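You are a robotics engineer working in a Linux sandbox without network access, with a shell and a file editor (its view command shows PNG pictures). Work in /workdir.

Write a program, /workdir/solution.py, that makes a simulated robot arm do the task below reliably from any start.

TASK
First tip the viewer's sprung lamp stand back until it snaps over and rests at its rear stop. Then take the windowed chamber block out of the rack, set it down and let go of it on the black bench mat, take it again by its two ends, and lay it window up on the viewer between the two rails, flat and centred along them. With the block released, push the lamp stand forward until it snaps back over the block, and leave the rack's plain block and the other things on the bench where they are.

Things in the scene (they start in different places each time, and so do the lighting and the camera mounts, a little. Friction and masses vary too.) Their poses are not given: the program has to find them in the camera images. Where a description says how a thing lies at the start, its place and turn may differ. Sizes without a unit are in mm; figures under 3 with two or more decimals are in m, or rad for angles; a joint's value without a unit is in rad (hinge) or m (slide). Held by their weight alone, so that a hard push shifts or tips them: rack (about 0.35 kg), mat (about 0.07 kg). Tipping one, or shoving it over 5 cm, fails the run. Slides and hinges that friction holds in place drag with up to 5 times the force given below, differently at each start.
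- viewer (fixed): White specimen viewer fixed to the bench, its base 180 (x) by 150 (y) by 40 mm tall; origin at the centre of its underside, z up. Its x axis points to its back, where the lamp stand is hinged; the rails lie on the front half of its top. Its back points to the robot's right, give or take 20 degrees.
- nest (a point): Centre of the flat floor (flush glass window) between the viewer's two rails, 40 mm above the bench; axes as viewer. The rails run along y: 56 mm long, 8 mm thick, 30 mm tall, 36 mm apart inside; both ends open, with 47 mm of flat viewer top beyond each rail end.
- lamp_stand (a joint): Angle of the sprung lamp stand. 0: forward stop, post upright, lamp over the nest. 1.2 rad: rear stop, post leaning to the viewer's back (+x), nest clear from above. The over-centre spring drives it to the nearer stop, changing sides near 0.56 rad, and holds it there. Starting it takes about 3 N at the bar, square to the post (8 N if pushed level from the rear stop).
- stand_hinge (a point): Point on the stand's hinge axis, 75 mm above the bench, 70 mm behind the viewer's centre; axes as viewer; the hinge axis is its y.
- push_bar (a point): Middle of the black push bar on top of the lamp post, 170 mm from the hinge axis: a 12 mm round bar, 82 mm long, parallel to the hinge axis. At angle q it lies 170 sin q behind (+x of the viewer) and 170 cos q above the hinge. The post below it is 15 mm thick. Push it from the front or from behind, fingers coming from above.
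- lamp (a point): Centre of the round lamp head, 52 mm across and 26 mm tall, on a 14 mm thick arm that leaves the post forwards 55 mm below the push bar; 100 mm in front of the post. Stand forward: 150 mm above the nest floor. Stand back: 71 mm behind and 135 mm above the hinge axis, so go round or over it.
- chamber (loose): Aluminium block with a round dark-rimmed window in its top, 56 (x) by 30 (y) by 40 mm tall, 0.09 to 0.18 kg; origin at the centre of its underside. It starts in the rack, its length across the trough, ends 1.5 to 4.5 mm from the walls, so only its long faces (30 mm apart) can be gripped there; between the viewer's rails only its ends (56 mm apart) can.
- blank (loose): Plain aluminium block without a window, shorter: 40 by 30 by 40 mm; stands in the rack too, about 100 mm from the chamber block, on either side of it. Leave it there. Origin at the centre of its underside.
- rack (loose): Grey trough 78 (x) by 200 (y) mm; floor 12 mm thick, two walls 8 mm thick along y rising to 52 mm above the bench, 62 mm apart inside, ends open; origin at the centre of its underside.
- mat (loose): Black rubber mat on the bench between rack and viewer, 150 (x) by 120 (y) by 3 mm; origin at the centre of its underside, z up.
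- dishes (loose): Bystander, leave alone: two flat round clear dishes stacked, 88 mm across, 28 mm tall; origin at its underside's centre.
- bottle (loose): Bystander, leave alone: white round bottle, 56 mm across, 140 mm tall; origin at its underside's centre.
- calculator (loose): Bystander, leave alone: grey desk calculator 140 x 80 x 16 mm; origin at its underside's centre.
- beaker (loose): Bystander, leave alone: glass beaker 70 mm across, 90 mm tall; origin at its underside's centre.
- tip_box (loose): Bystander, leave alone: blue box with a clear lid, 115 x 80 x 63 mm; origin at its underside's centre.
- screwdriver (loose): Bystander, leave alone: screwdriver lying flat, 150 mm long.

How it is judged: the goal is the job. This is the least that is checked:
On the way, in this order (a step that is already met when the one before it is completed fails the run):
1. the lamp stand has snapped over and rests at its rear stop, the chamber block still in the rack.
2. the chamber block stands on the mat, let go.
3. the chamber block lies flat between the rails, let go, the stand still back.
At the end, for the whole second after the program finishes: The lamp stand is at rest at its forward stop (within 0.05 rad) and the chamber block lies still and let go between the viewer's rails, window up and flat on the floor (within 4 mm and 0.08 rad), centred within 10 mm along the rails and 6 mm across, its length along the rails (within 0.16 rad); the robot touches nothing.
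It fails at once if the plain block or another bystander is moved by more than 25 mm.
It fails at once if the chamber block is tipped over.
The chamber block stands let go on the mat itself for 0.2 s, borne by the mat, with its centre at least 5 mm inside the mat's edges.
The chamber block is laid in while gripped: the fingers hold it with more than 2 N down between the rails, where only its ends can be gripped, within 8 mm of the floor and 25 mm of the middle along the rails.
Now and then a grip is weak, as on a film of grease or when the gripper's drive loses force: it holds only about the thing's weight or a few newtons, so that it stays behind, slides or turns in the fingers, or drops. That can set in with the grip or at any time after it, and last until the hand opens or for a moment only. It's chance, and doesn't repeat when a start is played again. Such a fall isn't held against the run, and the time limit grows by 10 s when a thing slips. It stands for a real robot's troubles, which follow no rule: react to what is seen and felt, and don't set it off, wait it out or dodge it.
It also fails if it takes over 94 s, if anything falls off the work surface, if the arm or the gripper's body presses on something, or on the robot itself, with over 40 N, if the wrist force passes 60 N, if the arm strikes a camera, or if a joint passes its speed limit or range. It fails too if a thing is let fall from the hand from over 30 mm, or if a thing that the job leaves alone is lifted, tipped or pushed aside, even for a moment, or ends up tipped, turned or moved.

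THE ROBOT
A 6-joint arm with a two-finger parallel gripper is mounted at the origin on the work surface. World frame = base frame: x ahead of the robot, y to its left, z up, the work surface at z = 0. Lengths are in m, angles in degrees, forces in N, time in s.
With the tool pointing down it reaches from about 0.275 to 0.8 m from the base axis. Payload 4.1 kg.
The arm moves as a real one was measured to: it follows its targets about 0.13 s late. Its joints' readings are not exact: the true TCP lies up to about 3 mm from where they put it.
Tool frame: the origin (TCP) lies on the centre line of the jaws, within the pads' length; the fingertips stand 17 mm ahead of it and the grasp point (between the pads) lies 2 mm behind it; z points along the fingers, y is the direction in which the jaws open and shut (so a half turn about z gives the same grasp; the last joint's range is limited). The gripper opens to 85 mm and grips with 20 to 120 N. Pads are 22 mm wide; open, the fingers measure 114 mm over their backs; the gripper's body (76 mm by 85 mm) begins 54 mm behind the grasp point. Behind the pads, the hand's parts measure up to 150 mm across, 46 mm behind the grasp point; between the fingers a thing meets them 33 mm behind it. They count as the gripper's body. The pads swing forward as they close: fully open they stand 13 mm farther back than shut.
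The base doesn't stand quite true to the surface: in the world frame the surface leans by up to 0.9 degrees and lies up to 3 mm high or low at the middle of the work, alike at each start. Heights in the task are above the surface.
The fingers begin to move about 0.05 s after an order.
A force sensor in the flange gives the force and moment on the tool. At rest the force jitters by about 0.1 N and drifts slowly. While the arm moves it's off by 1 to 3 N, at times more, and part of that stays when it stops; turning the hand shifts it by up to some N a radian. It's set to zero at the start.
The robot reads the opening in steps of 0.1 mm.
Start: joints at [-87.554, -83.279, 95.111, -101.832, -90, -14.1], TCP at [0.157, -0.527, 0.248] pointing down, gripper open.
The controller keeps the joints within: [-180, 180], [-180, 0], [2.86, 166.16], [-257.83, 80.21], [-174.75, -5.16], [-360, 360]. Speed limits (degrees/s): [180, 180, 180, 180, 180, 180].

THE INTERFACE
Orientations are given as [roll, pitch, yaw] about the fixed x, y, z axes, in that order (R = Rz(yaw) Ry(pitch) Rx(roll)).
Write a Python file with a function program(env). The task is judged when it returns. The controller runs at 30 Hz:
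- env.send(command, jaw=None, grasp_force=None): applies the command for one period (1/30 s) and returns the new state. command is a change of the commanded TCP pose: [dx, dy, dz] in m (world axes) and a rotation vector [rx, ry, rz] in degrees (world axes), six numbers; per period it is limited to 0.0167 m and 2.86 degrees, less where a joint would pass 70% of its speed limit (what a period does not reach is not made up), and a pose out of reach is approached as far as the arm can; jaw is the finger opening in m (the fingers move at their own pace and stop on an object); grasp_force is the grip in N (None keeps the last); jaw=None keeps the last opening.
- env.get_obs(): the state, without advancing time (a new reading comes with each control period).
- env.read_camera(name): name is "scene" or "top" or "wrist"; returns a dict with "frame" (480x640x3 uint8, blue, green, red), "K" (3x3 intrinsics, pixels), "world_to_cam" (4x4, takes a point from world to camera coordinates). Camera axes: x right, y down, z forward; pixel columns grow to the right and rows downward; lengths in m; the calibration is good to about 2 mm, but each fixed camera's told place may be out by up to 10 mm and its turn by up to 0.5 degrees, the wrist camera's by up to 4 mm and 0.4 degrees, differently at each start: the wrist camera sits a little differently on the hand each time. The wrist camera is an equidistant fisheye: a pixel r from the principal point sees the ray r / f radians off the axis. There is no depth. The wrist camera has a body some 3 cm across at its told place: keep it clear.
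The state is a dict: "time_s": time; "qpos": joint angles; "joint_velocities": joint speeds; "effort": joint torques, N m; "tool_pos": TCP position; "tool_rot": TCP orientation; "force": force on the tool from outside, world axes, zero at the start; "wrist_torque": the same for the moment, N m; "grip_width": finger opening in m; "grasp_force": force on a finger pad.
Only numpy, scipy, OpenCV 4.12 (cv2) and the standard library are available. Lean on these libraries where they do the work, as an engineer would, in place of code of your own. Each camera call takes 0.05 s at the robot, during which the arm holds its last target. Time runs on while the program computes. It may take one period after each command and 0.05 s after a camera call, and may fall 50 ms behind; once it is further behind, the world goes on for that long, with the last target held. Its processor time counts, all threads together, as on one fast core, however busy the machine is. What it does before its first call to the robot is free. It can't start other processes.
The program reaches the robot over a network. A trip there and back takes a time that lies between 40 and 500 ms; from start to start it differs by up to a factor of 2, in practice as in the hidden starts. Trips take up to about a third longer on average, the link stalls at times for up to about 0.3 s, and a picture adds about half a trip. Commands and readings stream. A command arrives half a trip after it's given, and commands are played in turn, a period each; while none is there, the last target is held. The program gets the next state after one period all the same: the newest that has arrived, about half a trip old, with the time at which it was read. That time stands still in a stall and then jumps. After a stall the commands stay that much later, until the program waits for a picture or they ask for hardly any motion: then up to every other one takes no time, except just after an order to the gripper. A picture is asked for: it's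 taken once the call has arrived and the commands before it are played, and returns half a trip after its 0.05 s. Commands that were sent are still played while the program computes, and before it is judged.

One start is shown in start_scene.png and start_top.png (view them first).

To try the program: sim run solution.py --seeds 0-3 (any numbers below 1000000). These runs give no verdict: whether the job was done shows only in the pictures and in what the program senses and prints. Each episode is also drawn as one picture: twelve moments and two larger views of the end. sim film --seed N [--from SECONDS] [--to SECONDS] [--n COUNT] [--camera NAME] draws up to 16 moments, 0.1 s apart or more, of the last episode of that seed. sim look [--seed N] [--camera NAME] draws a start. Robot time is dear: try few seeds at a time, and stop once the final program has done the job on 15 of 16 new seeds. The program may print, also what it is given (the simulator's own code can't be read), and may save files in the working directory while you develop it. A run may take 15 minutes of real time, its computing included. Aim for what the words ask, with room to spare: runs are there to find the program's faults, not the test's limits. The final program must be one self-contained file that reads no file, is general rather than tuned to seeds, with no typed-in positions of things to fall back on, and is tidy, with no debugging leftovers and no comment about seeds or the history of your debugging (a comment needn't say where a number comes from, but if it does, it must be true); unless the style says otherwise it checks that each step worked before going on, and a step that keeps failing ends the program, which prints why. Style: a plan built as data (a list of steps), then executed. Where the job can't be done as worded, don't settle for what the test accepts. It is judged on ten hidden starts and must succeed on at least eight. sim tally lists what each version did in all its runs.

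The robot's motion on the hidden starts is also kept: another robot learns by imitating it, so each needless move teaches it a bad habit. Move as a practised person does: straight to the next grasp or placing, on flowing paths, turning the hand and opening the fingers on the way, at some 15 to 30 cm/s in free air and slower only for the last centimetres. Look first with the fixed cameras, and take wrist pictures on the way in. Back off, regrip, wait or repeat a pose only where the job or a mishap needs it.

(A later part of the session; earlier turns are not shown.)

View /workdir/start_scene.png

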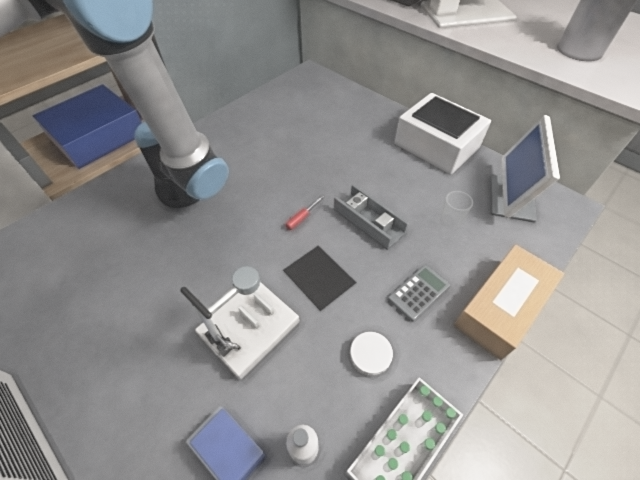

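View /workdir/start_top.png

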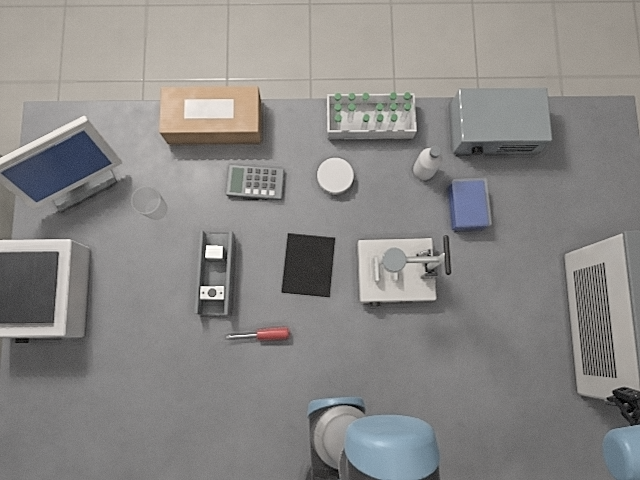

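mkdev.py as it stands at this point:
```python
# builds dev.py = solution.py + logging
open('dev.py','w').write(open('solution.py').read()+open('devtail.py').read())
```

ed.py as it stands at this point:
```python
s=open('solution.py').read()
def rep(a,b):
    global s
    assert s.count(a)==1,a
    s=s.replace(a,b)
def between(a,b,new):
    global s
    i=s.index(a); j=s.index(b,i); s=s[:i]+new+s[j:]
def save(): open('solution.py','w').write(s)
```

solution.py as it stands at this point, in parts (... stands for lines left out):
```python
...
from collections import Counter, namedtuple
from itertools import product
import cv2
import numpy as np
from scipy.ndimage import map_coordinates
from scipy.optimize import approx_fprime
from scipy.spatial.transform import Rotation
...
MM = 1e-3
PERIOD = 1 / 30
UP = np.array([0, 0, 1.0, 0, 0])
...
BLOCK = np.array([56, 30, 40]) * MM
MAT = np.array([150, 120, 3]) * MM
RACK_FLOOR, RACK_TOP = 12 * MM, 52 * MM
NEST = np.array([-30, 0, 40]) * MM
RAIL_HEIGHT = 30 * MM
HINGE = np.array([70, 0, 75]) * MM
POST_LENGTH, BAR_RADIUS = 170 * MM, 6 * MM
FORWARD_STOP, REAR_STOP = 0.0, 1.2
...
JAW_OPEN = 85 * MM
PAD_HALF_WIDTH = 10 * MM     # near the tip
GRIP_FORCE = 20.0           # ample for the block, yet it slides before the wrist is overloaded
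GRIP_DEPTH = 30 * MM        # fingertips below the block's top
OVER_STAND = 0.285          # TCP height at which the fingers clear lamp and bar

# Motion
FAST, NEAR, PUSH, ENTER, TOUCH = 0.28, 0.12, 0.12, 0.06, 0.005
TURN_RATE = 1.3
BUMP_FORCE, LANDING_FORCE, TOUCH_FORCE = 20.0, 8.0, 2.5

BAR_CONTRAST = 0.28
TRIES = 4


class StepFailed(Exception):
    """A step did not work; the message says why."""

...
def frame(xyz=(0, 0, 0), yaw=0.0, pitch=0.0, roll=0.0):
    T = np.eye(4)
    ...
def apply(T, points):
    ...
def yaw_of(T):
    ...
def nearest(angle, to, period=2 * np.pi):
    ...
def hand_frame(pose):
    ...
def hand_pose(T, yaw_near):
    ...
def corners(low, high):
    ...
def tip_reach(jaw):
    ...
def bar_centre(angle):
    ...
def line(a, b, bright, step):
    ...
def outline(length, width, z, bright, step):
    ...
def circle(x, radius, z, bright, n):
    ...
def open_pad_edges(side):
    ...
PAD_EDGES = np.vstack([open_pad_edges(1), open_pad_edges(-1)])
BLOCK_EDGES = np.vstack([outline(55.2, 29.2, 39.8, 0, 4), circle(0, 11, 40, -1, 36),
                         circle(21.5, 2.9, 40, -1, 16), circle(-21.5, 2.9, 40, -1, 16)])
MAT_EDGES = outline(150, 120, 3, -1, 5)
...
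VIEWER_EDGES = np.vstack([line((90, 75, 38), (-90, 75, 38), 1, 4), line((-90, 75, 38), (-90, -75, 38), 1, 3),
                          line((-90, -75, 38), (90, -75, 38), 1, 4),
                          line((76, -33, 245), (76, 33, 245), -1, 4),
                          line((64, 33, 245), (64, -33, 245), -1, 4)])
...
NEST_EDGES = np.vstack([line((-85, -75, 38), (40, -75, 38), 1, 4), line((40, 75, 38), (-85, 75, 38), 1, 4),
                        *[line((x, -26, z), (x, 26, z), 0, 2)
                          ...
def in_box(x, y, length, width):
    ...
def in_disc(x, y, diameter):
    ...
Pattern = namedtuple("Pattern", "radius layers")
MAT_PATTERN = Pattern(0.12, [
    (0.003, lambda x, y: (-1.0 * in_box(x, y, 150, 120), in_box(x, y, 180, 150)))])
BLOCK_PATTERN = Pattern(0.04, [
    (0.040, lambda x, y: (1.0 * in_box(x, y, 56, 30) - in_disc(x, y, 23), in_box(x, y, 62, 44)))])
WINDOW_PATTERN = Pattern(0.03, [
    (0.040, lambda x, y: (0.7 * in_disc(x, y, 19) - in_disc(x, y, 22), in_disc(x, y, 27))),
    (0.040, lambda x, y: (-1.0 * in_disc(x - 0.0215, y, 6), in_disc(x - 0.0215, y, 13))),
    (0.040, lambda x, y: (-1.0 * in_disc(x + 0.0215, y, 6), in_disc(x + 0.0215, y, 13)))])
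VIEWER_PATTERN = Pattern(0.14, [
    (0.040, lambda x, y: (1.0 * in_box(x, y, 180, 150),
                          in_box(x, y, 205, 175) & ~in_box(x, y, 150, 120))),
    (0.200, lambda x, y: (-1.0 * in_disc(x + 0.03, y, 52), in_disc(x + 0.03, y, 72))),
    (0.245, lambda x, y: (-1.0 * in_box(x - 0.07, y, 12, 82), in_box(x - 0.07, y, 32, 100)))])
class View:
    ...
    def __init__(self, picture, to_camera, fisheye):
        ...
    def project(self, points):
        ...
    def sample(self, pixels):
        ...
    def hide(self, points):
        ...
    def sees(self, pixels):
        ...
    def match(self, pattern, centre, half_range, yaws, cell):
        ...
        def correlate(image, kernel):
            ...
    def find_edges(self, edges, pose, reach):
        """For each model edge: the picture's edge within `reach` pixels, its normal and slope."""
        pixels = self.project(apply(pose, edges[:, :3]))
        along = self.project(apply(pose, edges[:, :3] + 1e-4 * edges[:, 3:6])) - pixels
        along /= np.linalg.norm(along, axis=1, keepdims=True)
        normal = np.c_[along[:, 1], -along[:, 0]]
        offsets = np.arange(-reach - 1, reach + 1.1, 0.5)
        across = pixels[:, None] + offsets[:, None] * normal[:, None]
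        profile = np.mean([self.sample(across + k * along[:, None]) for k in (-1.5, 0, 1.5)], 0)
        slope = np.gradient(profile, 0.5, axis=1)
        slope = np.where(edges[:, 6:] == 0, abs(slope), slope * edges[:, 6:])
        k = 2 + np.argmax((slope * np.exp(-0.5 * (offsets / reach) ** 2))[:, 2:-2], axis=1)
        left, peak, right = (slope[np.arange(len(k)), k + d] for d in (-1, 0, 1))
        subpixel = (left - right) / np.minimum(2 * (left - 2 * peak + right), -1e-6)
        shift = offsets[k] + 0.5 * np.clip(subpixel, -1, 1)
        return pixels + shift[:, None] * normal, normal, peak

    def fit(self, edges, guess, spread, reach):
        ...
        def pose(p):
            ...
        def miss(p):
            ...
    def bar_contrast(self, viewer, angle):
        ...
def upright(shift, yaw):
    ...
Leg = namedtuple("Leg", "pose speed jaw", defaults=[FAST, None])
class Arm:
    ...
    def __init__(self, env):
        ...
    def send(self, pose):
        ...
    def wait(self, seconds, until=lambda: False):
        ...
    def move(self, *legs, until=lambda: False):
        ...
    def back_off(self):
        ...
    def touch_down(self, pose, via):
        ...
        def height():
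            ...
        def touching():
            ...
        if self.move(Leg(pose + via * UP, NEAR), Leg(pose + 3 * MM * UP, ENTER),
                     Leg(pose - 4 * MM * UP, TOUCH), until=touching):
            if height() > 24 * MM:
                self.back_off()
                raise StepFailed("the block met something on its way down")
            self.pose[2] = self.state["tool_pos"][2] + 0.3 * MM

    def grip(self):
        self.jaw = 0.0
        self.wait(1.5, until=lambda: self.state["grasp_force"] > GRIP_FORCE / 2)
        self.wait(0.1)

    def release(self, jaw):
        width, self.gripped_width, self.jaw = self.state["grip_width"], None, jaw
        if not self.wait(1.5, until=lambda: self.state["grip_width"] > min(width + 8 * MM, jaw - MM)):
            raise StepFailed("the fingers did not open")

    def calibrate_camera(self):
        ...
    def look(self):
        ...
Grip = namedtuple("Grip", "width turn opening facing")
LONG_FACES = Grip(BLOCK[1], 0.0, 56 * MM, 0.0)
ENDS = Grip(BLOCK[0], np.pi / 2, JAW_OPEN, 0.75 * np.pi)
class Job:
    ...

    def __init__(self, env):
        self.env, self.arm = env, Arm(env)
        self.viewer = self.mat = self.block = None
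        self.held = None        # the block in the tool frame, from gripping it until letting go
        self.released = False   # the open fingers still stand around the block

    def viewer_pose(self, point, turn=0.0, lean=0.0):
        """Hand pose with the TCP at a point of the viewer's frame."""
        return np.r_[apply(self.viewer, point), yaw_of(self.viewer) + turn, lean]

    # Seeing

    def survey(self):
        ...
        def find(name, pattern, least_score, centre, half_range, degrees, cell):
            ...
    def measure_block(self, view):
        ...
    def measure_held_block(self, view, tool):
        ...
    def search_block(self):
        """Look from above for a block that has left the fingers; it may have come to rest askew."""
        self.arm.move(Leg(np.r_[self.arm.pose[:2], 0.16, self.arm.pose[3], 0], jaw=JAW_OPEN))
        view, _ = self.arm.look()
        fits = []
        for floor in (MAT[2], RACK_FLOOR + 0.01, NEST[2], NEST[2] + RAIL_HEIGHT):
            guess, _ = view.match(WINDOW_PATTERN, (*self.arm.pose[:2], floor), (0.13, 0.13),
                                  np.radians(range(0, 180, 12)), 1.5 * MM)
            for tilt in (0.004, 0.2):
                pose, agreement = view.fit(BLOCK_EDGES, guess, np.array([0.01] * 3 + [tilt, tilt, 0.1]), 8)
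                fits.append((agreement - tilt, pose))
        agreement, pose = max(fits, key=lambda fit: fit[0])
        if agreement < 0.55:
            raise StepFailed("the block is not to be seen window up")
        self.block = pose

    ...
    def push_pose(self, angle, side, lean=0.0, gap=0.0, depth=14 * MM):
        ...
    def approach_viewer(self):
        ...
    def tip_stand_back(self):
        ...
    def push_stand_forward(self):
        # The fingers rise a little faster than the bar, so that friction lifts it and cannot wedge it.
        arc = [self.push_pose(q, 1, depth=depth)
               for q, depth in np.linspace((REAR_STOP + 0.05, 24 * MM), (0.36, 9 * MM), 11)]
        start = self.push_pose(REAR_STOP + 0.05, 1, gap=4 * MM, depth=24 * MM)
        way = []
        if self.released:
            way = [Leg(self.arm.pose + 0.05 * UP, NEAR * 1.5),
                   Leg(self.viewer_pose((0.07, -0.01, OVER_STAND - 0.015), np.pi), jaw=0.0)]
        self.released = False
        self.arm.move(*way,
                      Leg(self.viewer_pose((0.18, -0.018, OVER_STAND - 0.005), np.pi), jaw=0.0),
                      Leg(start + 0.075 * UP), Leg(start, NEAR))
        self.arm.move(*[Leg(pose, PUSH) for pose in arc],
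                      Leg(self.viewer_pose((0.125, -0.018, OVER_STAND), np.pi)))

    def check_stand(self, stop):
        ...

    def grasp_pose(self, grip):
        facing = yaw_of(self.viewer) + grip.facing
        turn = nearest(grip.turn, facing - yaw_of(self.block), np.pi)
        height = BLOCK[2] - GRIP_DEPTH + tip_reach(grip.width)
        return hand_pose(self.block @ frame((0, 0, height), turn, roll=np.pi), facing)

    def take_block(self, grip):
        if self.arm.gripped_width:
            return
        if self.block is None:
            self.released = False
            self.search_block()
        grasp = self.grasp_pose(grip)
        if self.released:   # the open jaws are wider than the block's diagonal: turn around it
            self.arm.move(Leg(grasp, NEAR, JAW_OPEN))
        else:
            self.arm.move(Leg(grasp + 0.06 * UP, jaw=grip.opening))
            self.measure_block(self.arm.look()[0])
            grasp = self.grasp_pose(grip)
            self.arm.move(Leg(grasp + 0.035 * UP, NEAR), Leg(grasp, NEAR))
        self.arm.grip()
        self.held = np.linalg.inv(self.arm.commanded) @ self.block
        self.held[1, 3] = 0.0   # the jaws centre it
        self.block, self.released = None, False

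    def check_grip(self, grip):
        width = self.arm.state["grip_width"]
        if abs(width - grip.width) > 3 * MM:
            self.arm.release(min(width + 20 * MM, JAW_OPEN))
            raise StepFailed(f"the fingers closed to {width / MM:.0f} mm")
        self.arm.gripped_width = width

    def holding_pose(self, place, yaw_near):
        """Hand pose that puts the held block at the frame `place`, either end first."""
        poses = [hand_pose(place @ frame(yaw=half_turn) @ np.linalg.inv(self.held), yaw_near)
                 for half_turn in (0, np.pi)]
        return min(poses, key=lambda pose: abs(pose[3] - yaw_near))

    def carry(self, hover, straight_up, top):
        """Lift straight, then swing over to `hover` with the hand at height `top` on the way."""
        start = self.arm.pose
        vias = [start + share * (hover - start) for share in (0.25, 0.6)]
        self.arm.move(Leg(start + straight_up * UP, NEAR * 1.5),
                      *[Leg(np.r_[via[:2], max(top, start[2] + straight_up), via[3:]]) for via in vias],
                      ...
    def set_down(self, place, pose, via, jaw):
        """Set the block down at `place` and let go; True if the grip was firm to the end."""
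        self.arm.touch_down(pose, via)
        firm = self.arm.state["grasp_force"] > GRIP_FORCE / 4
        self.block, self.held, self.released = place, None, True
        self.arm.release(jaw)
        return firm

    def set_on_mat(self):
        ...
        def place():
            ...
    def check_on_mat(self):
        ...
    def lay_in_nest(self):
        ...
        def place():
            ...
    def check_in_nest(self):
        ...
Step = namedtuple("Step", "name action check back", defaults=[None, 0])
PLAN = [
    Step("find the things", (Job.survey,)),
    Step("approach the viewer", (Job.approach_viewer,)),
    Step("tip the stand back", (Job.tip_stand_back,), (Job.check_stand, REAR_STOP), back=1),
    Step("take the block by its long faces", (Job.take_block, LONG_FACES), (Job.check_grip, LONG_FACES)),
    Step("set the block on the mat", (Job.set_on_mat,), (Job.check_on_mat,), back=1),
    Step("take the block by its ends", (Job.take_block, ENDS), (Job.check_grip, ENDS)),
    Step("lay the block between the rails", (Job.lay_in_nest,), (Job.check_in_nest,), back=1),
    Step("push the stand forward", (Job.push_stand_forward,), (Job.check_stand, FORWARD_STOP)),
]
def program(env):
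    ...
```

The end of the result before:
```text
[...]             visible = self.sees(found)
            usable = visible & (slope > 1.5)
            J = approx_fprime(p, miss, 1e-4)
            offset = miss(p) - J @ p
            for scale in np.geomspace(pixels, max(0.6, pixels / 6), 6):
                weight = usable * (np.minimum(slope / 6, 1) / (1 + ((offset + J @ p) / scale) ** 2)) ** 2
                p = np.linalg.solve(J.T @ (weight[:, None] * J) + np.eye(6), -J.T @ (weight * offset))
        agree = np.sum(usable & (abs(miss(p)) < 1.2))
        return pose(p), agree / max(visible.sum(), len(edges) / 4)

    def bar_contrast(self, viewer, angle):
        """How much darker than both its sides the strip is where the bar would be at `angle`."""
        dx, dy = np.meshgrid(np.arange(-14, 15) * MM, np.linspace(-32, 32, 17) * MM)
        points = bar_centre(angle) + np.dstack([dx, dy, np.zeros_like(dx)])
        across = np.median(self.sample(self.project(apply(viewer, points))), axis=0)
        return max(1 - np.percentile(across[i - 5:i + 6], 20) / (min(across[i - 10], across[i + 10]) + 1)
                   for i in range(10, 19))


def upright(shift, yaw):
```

```bash
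cd /workdir; sed -i 's/BAR_CONTRAST = 0.28/BAR_CONTRAST = 0.27/' solution.py; mv data/run_* old/; python3 mkdev.py; cat dev.py - > stage.py <<'E'

_send=_Env.send; _S=dict(z=0,done=set(),z0=None,w=None)
def _s2(s,c,**k):
    _S['z']+=c[2]; w=s.o['grip_width']; kind=round(w*100)
    if _S['z0'] is None and s.o['grasp_force']>10 and c[2]>0 and kind in (3,6) and kind not in _S['done']:
        _S['done'].add(kind); _S['z0']=_S['z']; _S['w']=w
    if _S['z0'] is not None:
        if _S['z']-_S['z0']<0.05: k['jaw']=_S['w']+0.002
        else: _S['z0']=None
    return _send(s,c,**k)
_Env.send=_s2
E
sim run stage.py --seeds 24,7 | tee out.txt; for k in $(awk '/log /{print $2}' out.txt); do python3 show.py $k; done
```

View /workdir/z.png

```text
seed 24: ran (31.16 s, 0.78 s of it while the program computed)
  peaks (forces smoothed over 0.04 s; joint_speed as a share of its limit): {'wrist_N': 18.24, 'joint_speed': 0.56}
  printed:
    'set the block on the mat' failed: the block slipped out of the fingers. Trying again.
    touch None dz -0.5 lean -0.4
    'lay the block between the rails' failed: the block slipped out of the fingers. Trying again.
    touch None dz 0.6 lean 1.2
    Done: the block lies in the viewer and the stand is forward.
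    log 22711
seed 7: ran (32.32 s, 0.82 s of it while the program computed)
  peaks (forces smoothed over 0.04 s; joint_speed as a share of its limit): {'wrist_N': 25.69, 'joint_speed': 0.6}
  printed:
    'set the block on the mat' failed: the block slipped out of the fingers. Trying again.
    touch None dz 0.3 lean -0.3
    'lay the block between the rails' failed: the block slipped out of the fingers. Trying again.
    touch None dz 0.9 lean -0.2
    Done: the block lies in the viewer and the stand is forward.
    log 4338
seed 7 drawn, picture: /workdir/pics/film_23_7.png
seed 24 drawn, picture: /workdir/pics/film_23_24.png
2 run
survey             0.3 [1.0] V[ 467. -215.    0.][  0.   0. -90.] M[484.6  11.7   0. ][0. 0. 6.] B[539.6 221.7  12. ][ 0.  0. 78.] H-
approach_viewer    2.4 [0.74] V[ 476.6 -228.3   -4.6][  0.    0.3 -89.4]
tip_stand_back     4.8 []
check_stand        5.0 []
take_block         8.9 [0.69, 0.69] B- H[-0.  0. 26.][-180.   -0. -180.]
check_grip         8.9 []
set_on_mat         9.5 []
take_block         12.5 [0.65, 0.65, 0.35, 0.36, 0.34, 0.26, 0.29, 0.26, 0.73, 0.73]
check_grip         12.5 []
measure_held_block 14.2 [0.91] H[-0.8  0.3 27.1][ 180.     0.4 -179.9]
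set_on_mat         15.7 [0.91, 0.87] M[482.4  14.3  -0.3][ 0.1 -0.1  2.9] B[482.4  14.3   2.7][  0.    0.  -44.4] H-
check_on_mat       15.8 [0.82] B[481.9  14.2   1.9][  0.   -0.  -44.4]
take_block         17.8 [] B- H[ 0.   0.  22.4][180.   0.  90.]
check_grip         17.8 []
lay_in_nest        18.4 []
take_block         21.5 [0.88, 0.85, 0.18, 0.21, 0.21, 0.18, 0.37, 0.53, 0.88] H[ 0.   0.  22.4][-180.   -0.  -90.]
check_grip         21.5 []
measure_held_block 23.1 [0.92] H[-0.5  0.2 23.8][178.7   0.  -90.1]
lay_in_nest        24.9 [0.92, 0.96] V[ 476.6 -227.5   -3.8][  0.    0.1 -89.5] B[ 476.3 -197.6   36.3][ 0.1 -0.   0.5] H-
check_in_nest      25.0 [0.78] B[ 476.1 -198.3   36.5][ 0.1 -0.   0.5]
push_stand_forward 29.6 []
check_stand        29.8 []
survey             0.5 [1.0] V[424. -58.   0.][  0.   0. -98.] M[441.6 156.9   0. ][ 0.  0. -6.] B[354.1 381.9  12. ][  0.   0. 102.] H-
approach_viewer    3.0 [0.83] V[425.6 -51.1  -3.9][  0.    0.7 -98.9]
tip_stand_back     5.5 []
check_stand        5.6 []
take_block         9.6 [0.99] B- H[ 0.  0. 26.][-180.    0.  180.]
check_grip         9.6 []
set_on_mat         10.2 []
take_block         13.6 [0.99, 0.95, 0.95, 0.98, 0.29, 0.33, 0.43, 0.37, 0.98]
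check_grip         13.6 []
measure_held_block 15.3 [0.93] H[-0.4  0.1 26.4][-180.     0.3  180. ]
set_on_mat         16.8 [0.93, 1.0] M[440.6 154.5   0.1][ 0.2 -0.2 -4.3] B[440.5 154.5   3.1][  0.    0.  -53.9] H-
check_on_mat       16.9 [0.88] B[440.2 154.3   3.5][  0.   -0.  -53.8]
take_block         18.9 [] B- H[ 0.   0.  22.4][180.   0.  90.]
check_grip         18.9 []
lay_in_nest        19.6 []
take_block         22.8 [0.95, 0.91, 0.36, 0.34, 0.21, 0.22, 0.33, 0.31, 0.79] H[ 0.   0.  22.4][-180.   -0.  -90.]
check_grip         22.8 []
measure_held_block 24.2 [0.96] H[ 0.8  0.  20.8][179.4   0.  -90.1]
lay_in_nest        26.0 [0.96, 0.98] V[426.5 -52.4  -3.2][  0.    0.8 -98.8] B[431.  -23.3  37.2][ 0.8 -0.  -8.8] H-
check_in_nest      26.2 [0.89] B[430.9 -23.3  37.6][ 0.8 -0.  -8.9]
push_stand_forward 30.8 []
check_stand        31.0 []
```

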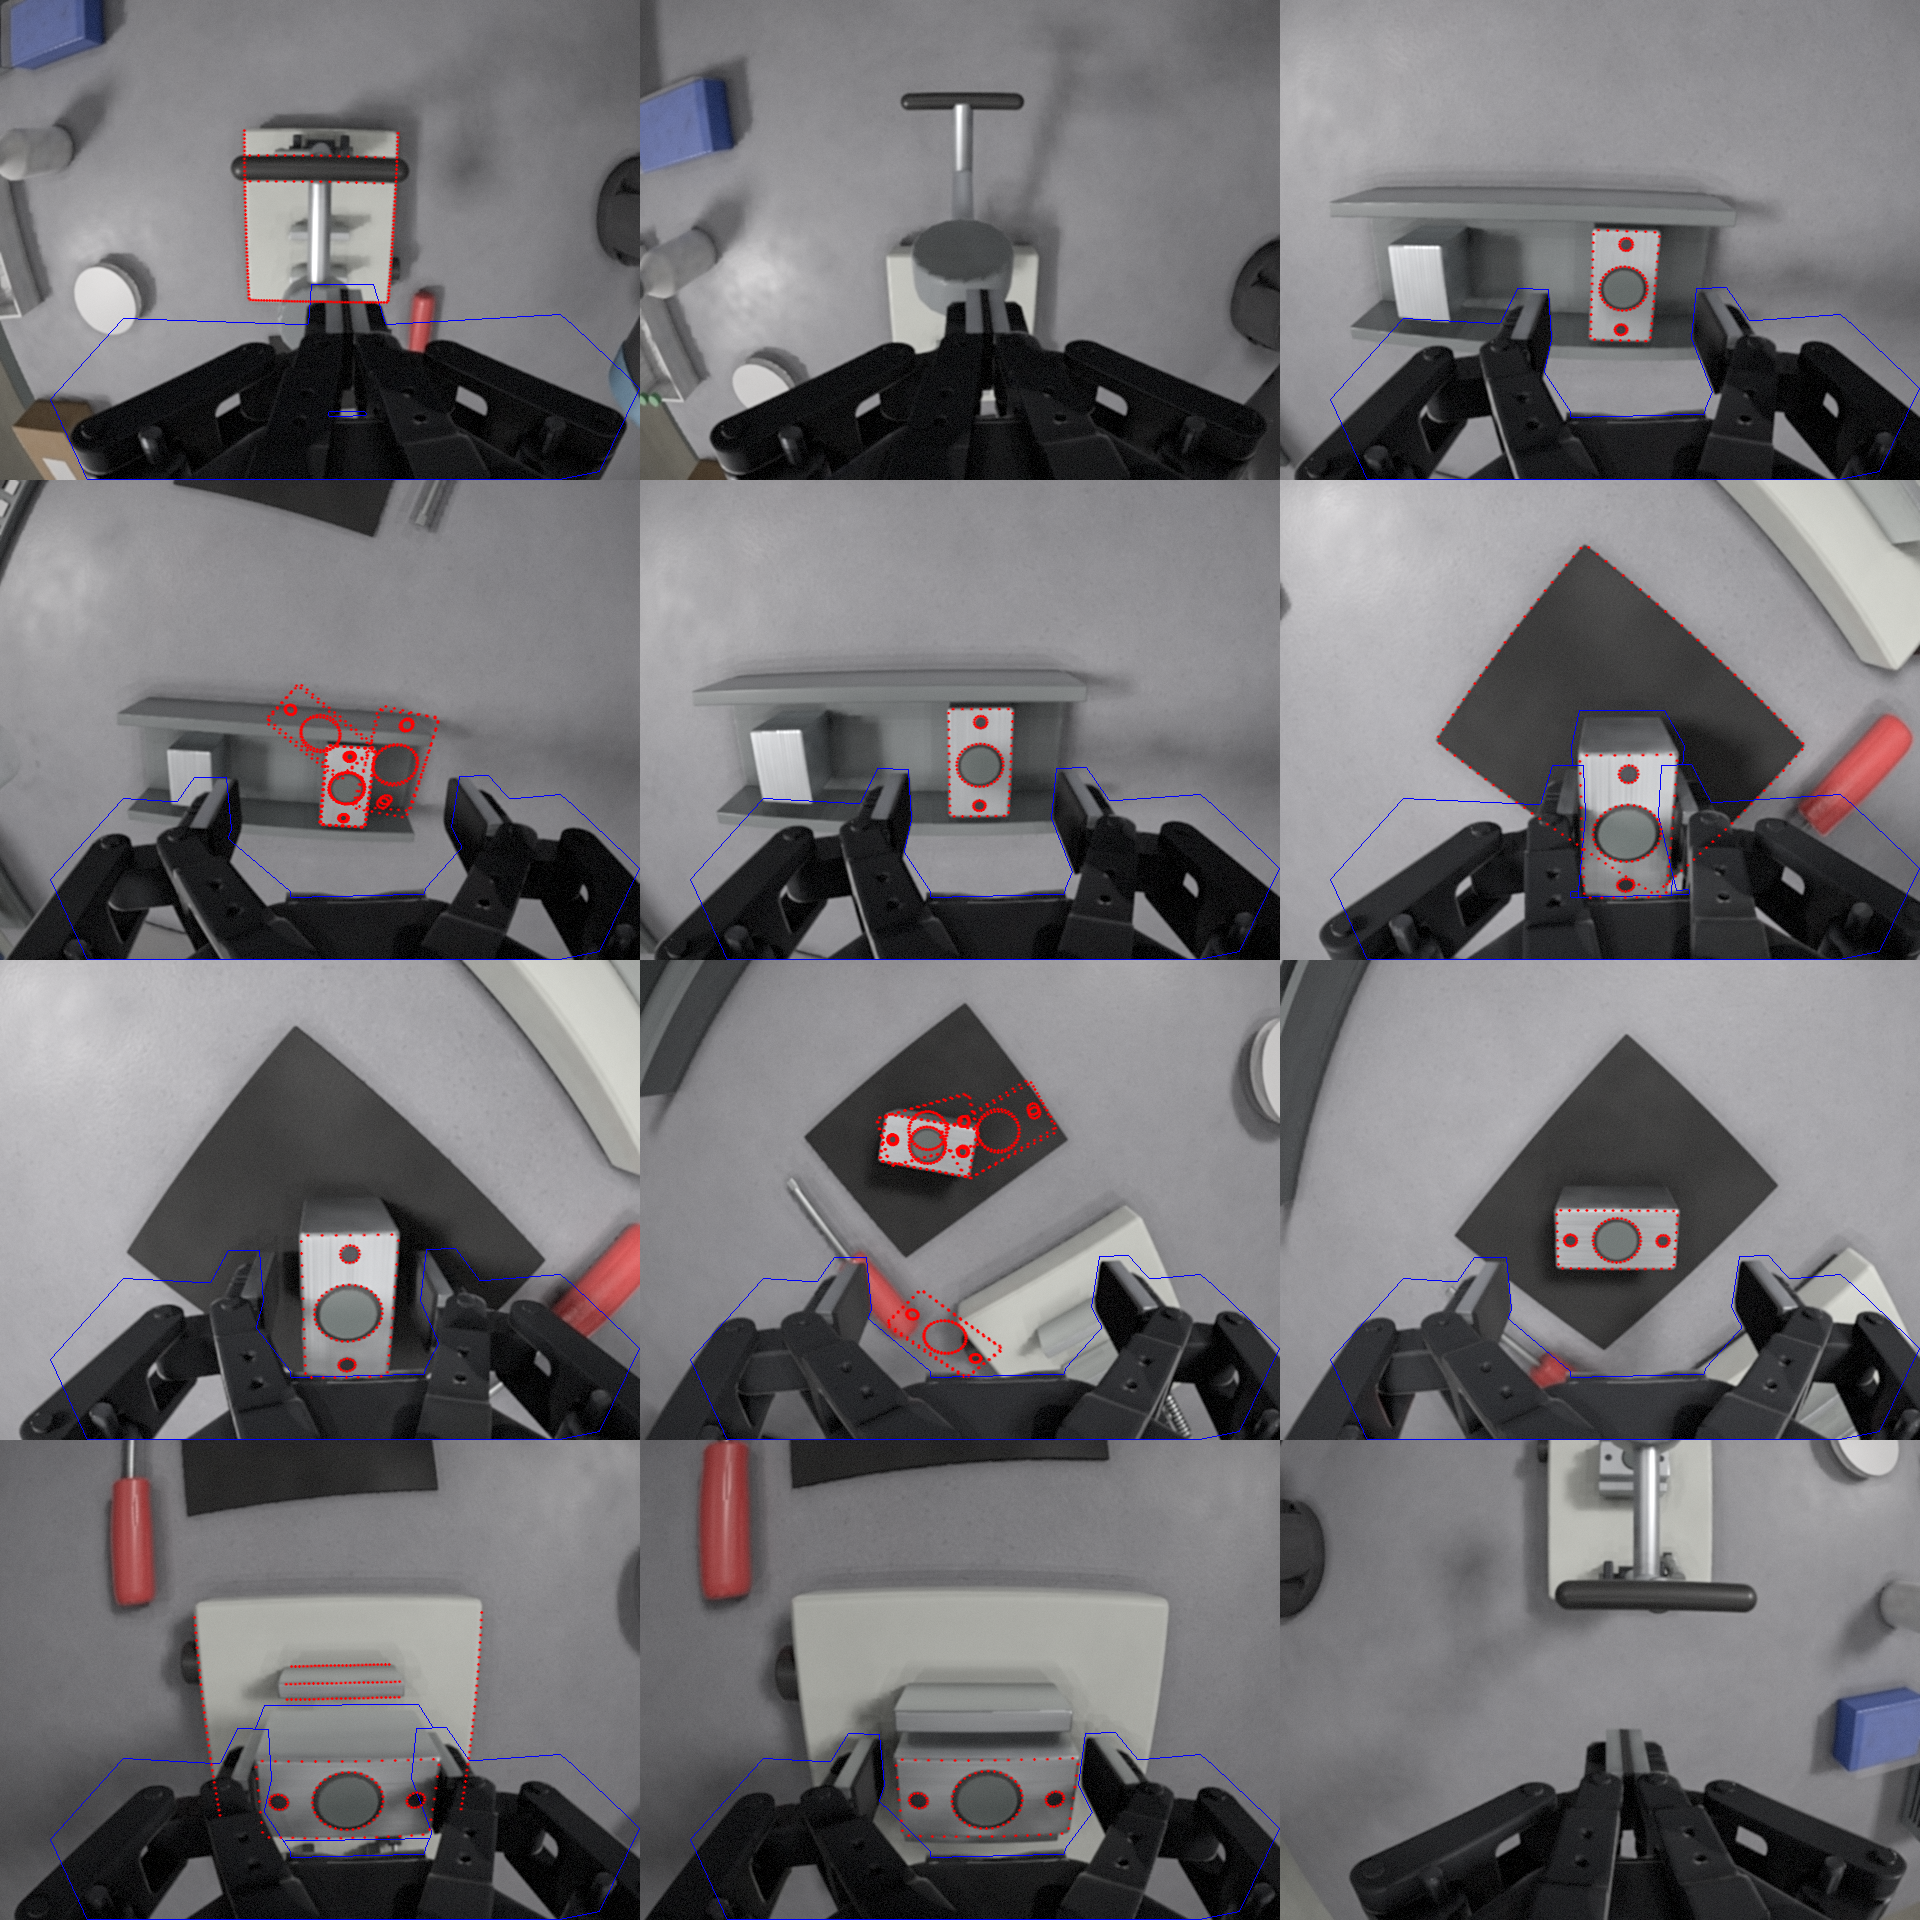

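```bash
cd /workdir; python3 - <<'E'
import pickle,cv2,numpy as np
L=pickle.load(open('data/run_22711.pkl','rb'))
f=[x for x in L['fits'] if x[0]==4][-1]; uv=f[1]; c=uv.mean(0); k=6;h=75
M=np.array([[k,0,k*(h-c[0])],[0,k,k*(h-c[1])]]); im=cv2.warpAffine(L['pics'][4][1]['frame'],M,(2*h*k,2*h*k),flags=cv2.INTER_CUBIC)
for p in uv@M[:,:2].T+M[:,2]: cv2.circle(im,tuple(np.round(p).astype(int)),1,(0,0,255),-1)
cv2.imwrite('z.png',im)
E
sim film --seed 38 --from 19.5 --to 24 --n 12 --camera top
```

View /workdir/z.png

View /workdir/pics/film_21_38.png

```text
picture: /workdir/pics/part_0_38.png
```

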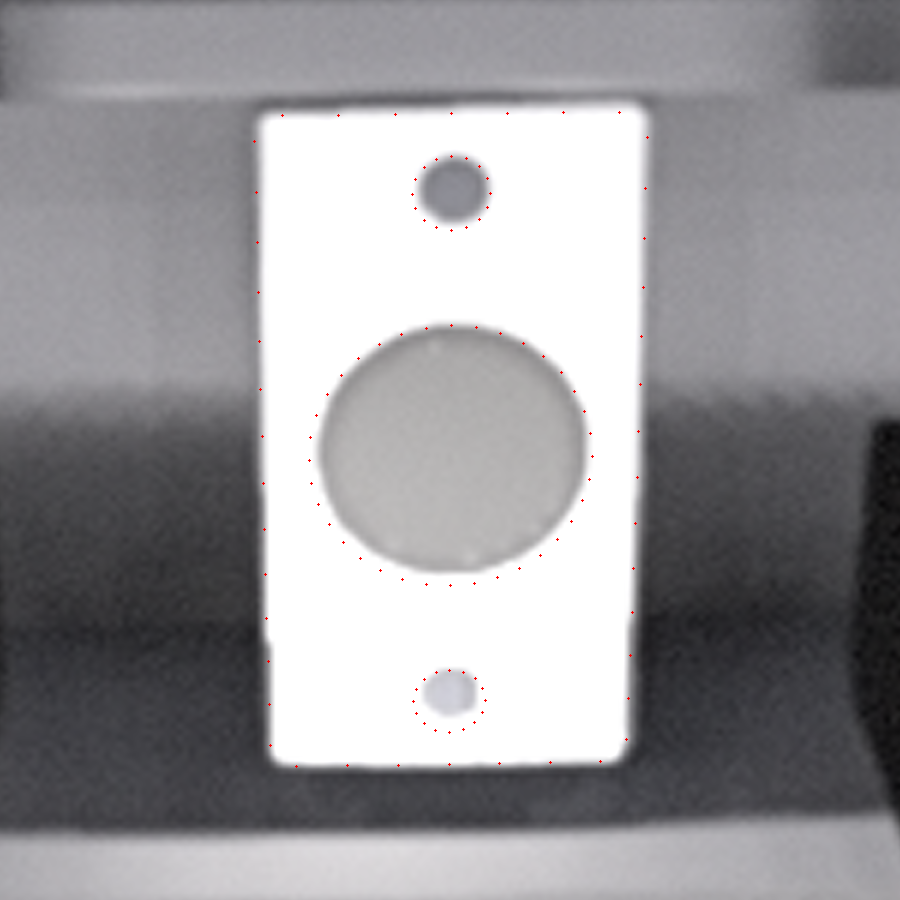

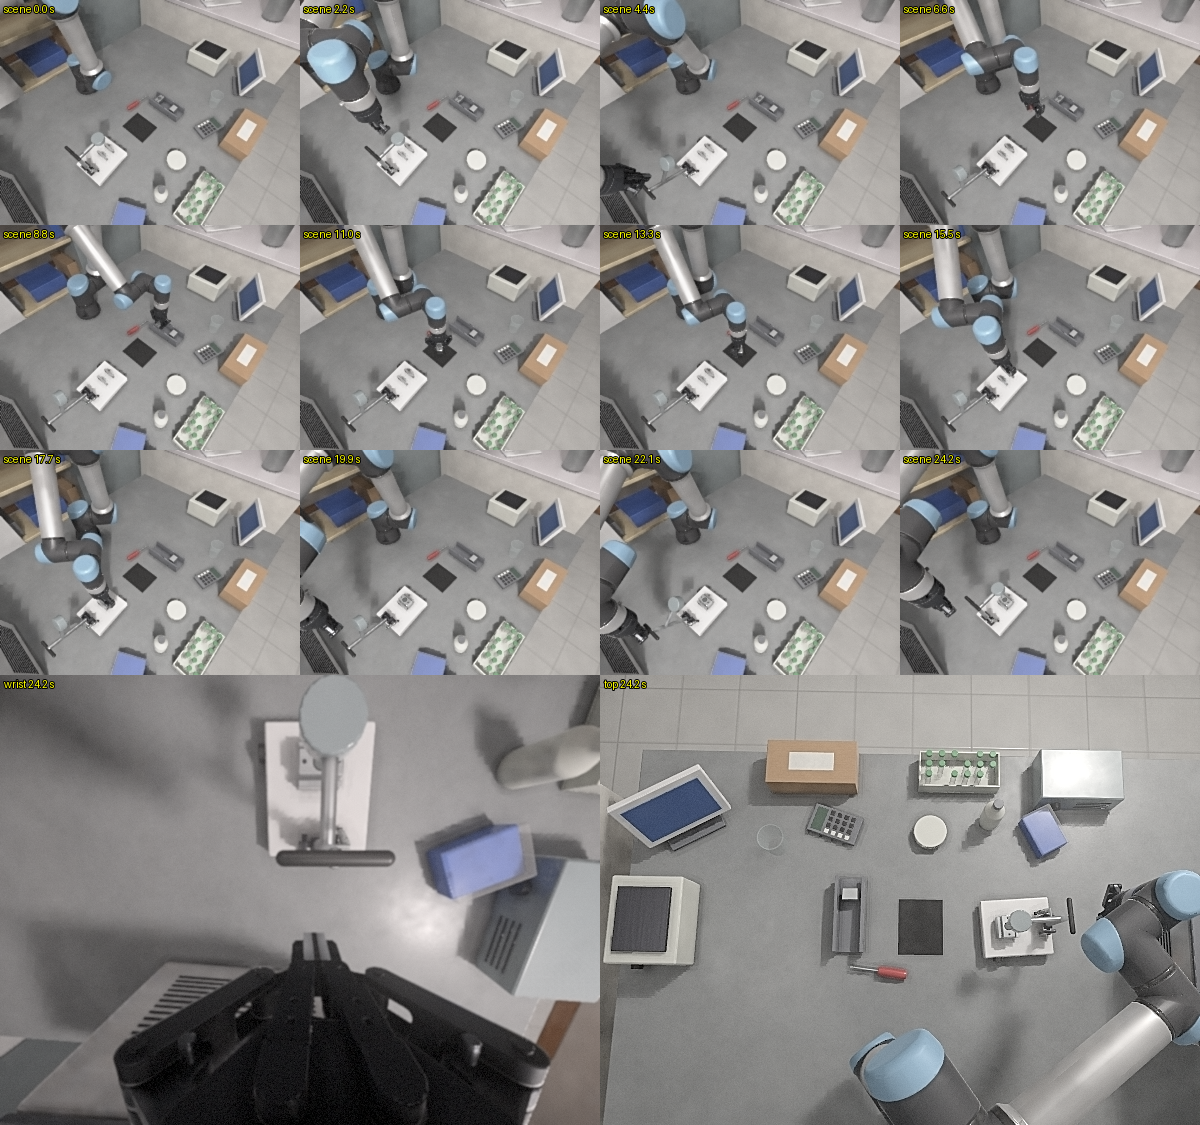

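```bash
cd /workdir; python3 - <<'E'
from ed import *
between("        slope = np.gradient(profile","    def fit(",'''        gradient = np.gradient(profile, 0.5, axis=1)
        slope = np.where(edges[:, 6:] == 0, abs(gradient), gradient * edges[:, 6:])
        rows = np.arange(len(edges))
        k = 2 + np.argmax((slope * np.exp(-0.5 * (offsets / reach) ** 2))[:, 2:-2], axis=1)
        left, peak, right = (slope[rows, k + d] for d in (-1, 0, 1))
        subpixel = (left - right) / np.minimum(2 * (left - 2 * peak + right), -1e-6)
        shift = offsets[k] + 0.5 * np.clip(subpixel, -1, 1)
        # Where the bright side is burnt out, its glare moves the edge towards the dark side.
        brighter = np.sign(gradient[rows, k])
        beside = pixels + (shift + 3 * brighter)[:, None] * normal
        shift += 0.7 * brighter * (self.sample(beside[None])[0] > 250)
        return pixels + shift[:, None] * normal, normal, peak

''')
rep("(MAT[2], RACK_FLOOR + 0.01, NEST[2]","(MAT[2], RACK_FLOOR, NEST[2]")
rep("        self.arm.move(Leg(np.r_[self.arm.pose[:2], 0.16, self.arm.pose[3], 0], jaw=JAW_OPEN))\n","""        x, y, z = self.arm.state["tool_pos"]
        self.arm.move(Leg(np.array([x, y, np.clip(z + 0.05, 0.15, 0.26), self.arm.pose[3], 0]), jaw=JAW_OPEN))
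""")
rep("(*self.arm.pose[:2], floor)","(x, y, floor)")
between("    def grip(self)","    def release",'''    def grip(self, width):
        self.jaw = 0.0
        self.wait(1.5, until=lambda: self.state["grip_width"] < width + MM or self.grips_firmly())
        self.wait(0.13)

    def grips_firmly(self):
        return self.state["grasp_force"] > GRIP_FORCE / 4

''')
between("    def take_block","    def holding_pose",'''    def take_block(self, grip):
        if self.arm.gripped_width:      # still in the fingers from an earlier try
            return
        if self.block is None:
            self.around_block = False
            self.search_block()
        grasp = self.grasp_pose(grip)
        if self.around_block:           # fully open, the jaws clear the block's diagonal and can turn
            self.arm.move(Leg(grasp, NEAR, grip.opening))
        else:
            self.arm.move(Leg(grasp + 0.06 * UP, jaw=grip.opening))
            self.measure_block(self.arm.look()[0])
            grasp = self.grasp_pose(grip)
            self.arm.move(Leg(grasp + 0.035 * UP, NEAR), Leg(grasp, NEAR))
        self.around_block = True
        self.arm.grip(grip.width)

    def check_grip(self, grip):
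        if self.arm.gripped_width:
            return
        width, firm = self.arm.state["grip_width"], self.arm.grips_firmly()
        if abs(width - grip.width) > 3 * MM:
            self.block = None
            self.arm.release(min(width + 20 * MM, JAW_OPEN))
            raise StepFailed(f"the fingers closed to {width / MM:.0f} mm")
        if not firm:
            self.arm.release(grip.opening)
            raise StepFailed("the grip is weak")
        self.held = np.linalg.inv(self.arm.commanded) @ self.block
        self.held[1, 3] = 0.0           # the jaws centre it
        self.arm.gripped_width, self.block, self.around_block = width, None, False

''')
rep('firm = self.arm.state["grasp_force"] > GRIP_FORCE / 4\n        self.block','firm = self.arm.grips_firmly()\n        self.block')
import ed
ed.s=ed.s.replace("self.released","self.around_block")
between("        self.held = None        # the block in the tool","\n    def viewer_pose",'''        self.held = None            # the block in the tool frame, while it is gripped
        self.around_block = False   # the fingers stand beside the resting block
''')
save()
E
for s in $(seq 40 75); do sim look --seed $s --camera top >/dev/null; done; ls pics | grep look | sort -V | tail -1
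cat > t9.py <<'E'
import pickle,glob,time
from solution import *
import solution
d=pickle.load(open('data/run_4338.pkl','rb'))['pics'][0][1]
m0=View.match; out=[]
def m(s,*a):
    r=m0(s,*a); out.append(r); return r
View.match=m
class E:
    def read_camera(s,n): return d
class A:
    def calibrate_camera(s): pass
ims=[];S=[]
fs=sorted(glob.glob('pics/look_*'),key=lambda f:int(f[10:-4])); fs=fs[2:39]+fs[55:]
for f in fs:
    d['frame']=cv2.imread(f); j=Job.__new__(Job); j.env=E(); j.arm=A(); out.clear()
    try: j.survey()
    except StepFailed as e: print(f,e)
    v=View(d,d['world_to_cam'],False); im=d['frame'].copy(); S.append([r[1] for r in out])
    for (P,_),Ed in zip(out,(MAT_EDGES,outline(180,150,40,0,5),BLOCK_EDGES)):
        for p in v.project(apply(P,Ed[:,:3])): im[int(p[1]),int(p[0])]=(0,0,255)
    ims.append(cv2.resize(im[150:370,110:480],None,fx=.66,fy=.66,interpolation=cv2.INTER_AREA))
print(np.sort(S,0)[:6].round(2),len(ims))
cv2.imwrite('z.png',np.vstack([np.hstack(ims[i:i+8]) for i in range(0,72,8)]))
E
python3 t9.py; python3 t7.py | grep ' B'
```

View /workdir/z.png

```text
look_91.png
pics/look_89.png the top camera does not show the viewer
 B 6 [-11.  -1.] [528.7 220.8  16.9][  0.3   2.5 101.7] 0.46 0.36 0.149
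 B 7 [ 1. -1.] [484.8  15.5  33.4][ -0.6  -0.5 134.2] 0.49 0.94 0.101
 B 8 [ 1. -1.] [484.1  13.2   3.8][ -0.8   1.9 135.6] 0.48 0.93 0.105
 B 9 [1.  0.5] [485.2  12.7   6. ][ -0.7   3.5 137. ] 0.48 0.85 0.100
 B 10 [1.  0.5] [484.7  13.7   3. ][ -2.5   1.9 136.8] 0.53 0.84 0.097
 B 11 [-0.5  0.5] [ 477.3 -193.9   86. ][ 2.1 -1.   0.6] 0.73 0.94 0.098
 B 12 [-0.5  2. ] [ 477.7 -196.3   36.4][ 2.9 -2.6  2.4] 0.82 0.93 0.097
Traceback (most recent call last):
  File "/workdir/t9.py", line 23, in <module>
    print(np.sort(S,0)[:6].round(2),len(ims))
          ~~~~~~~^^^^^
ValueError: setting an array element with a sequence. The requested array has an inhomogeneous shape after 1 dimensions. The detected shape was (73,) + inhomogeneous part.
Traceback (most recent call last):
  File "/workdir/t7.py", line 22, in <module>
    P,q=v.fit(bar_edges(stop),VV,np.full(6,.003),8); out+=[round(float(q),2),round(float(np.linalg.norm(apply(P,bar_centre(stop))-apply(VV,bar_centre(stop)))*1e3),1)]
              ^^^^^^^^^
NameError: name 'bar_edges' is not defined
```

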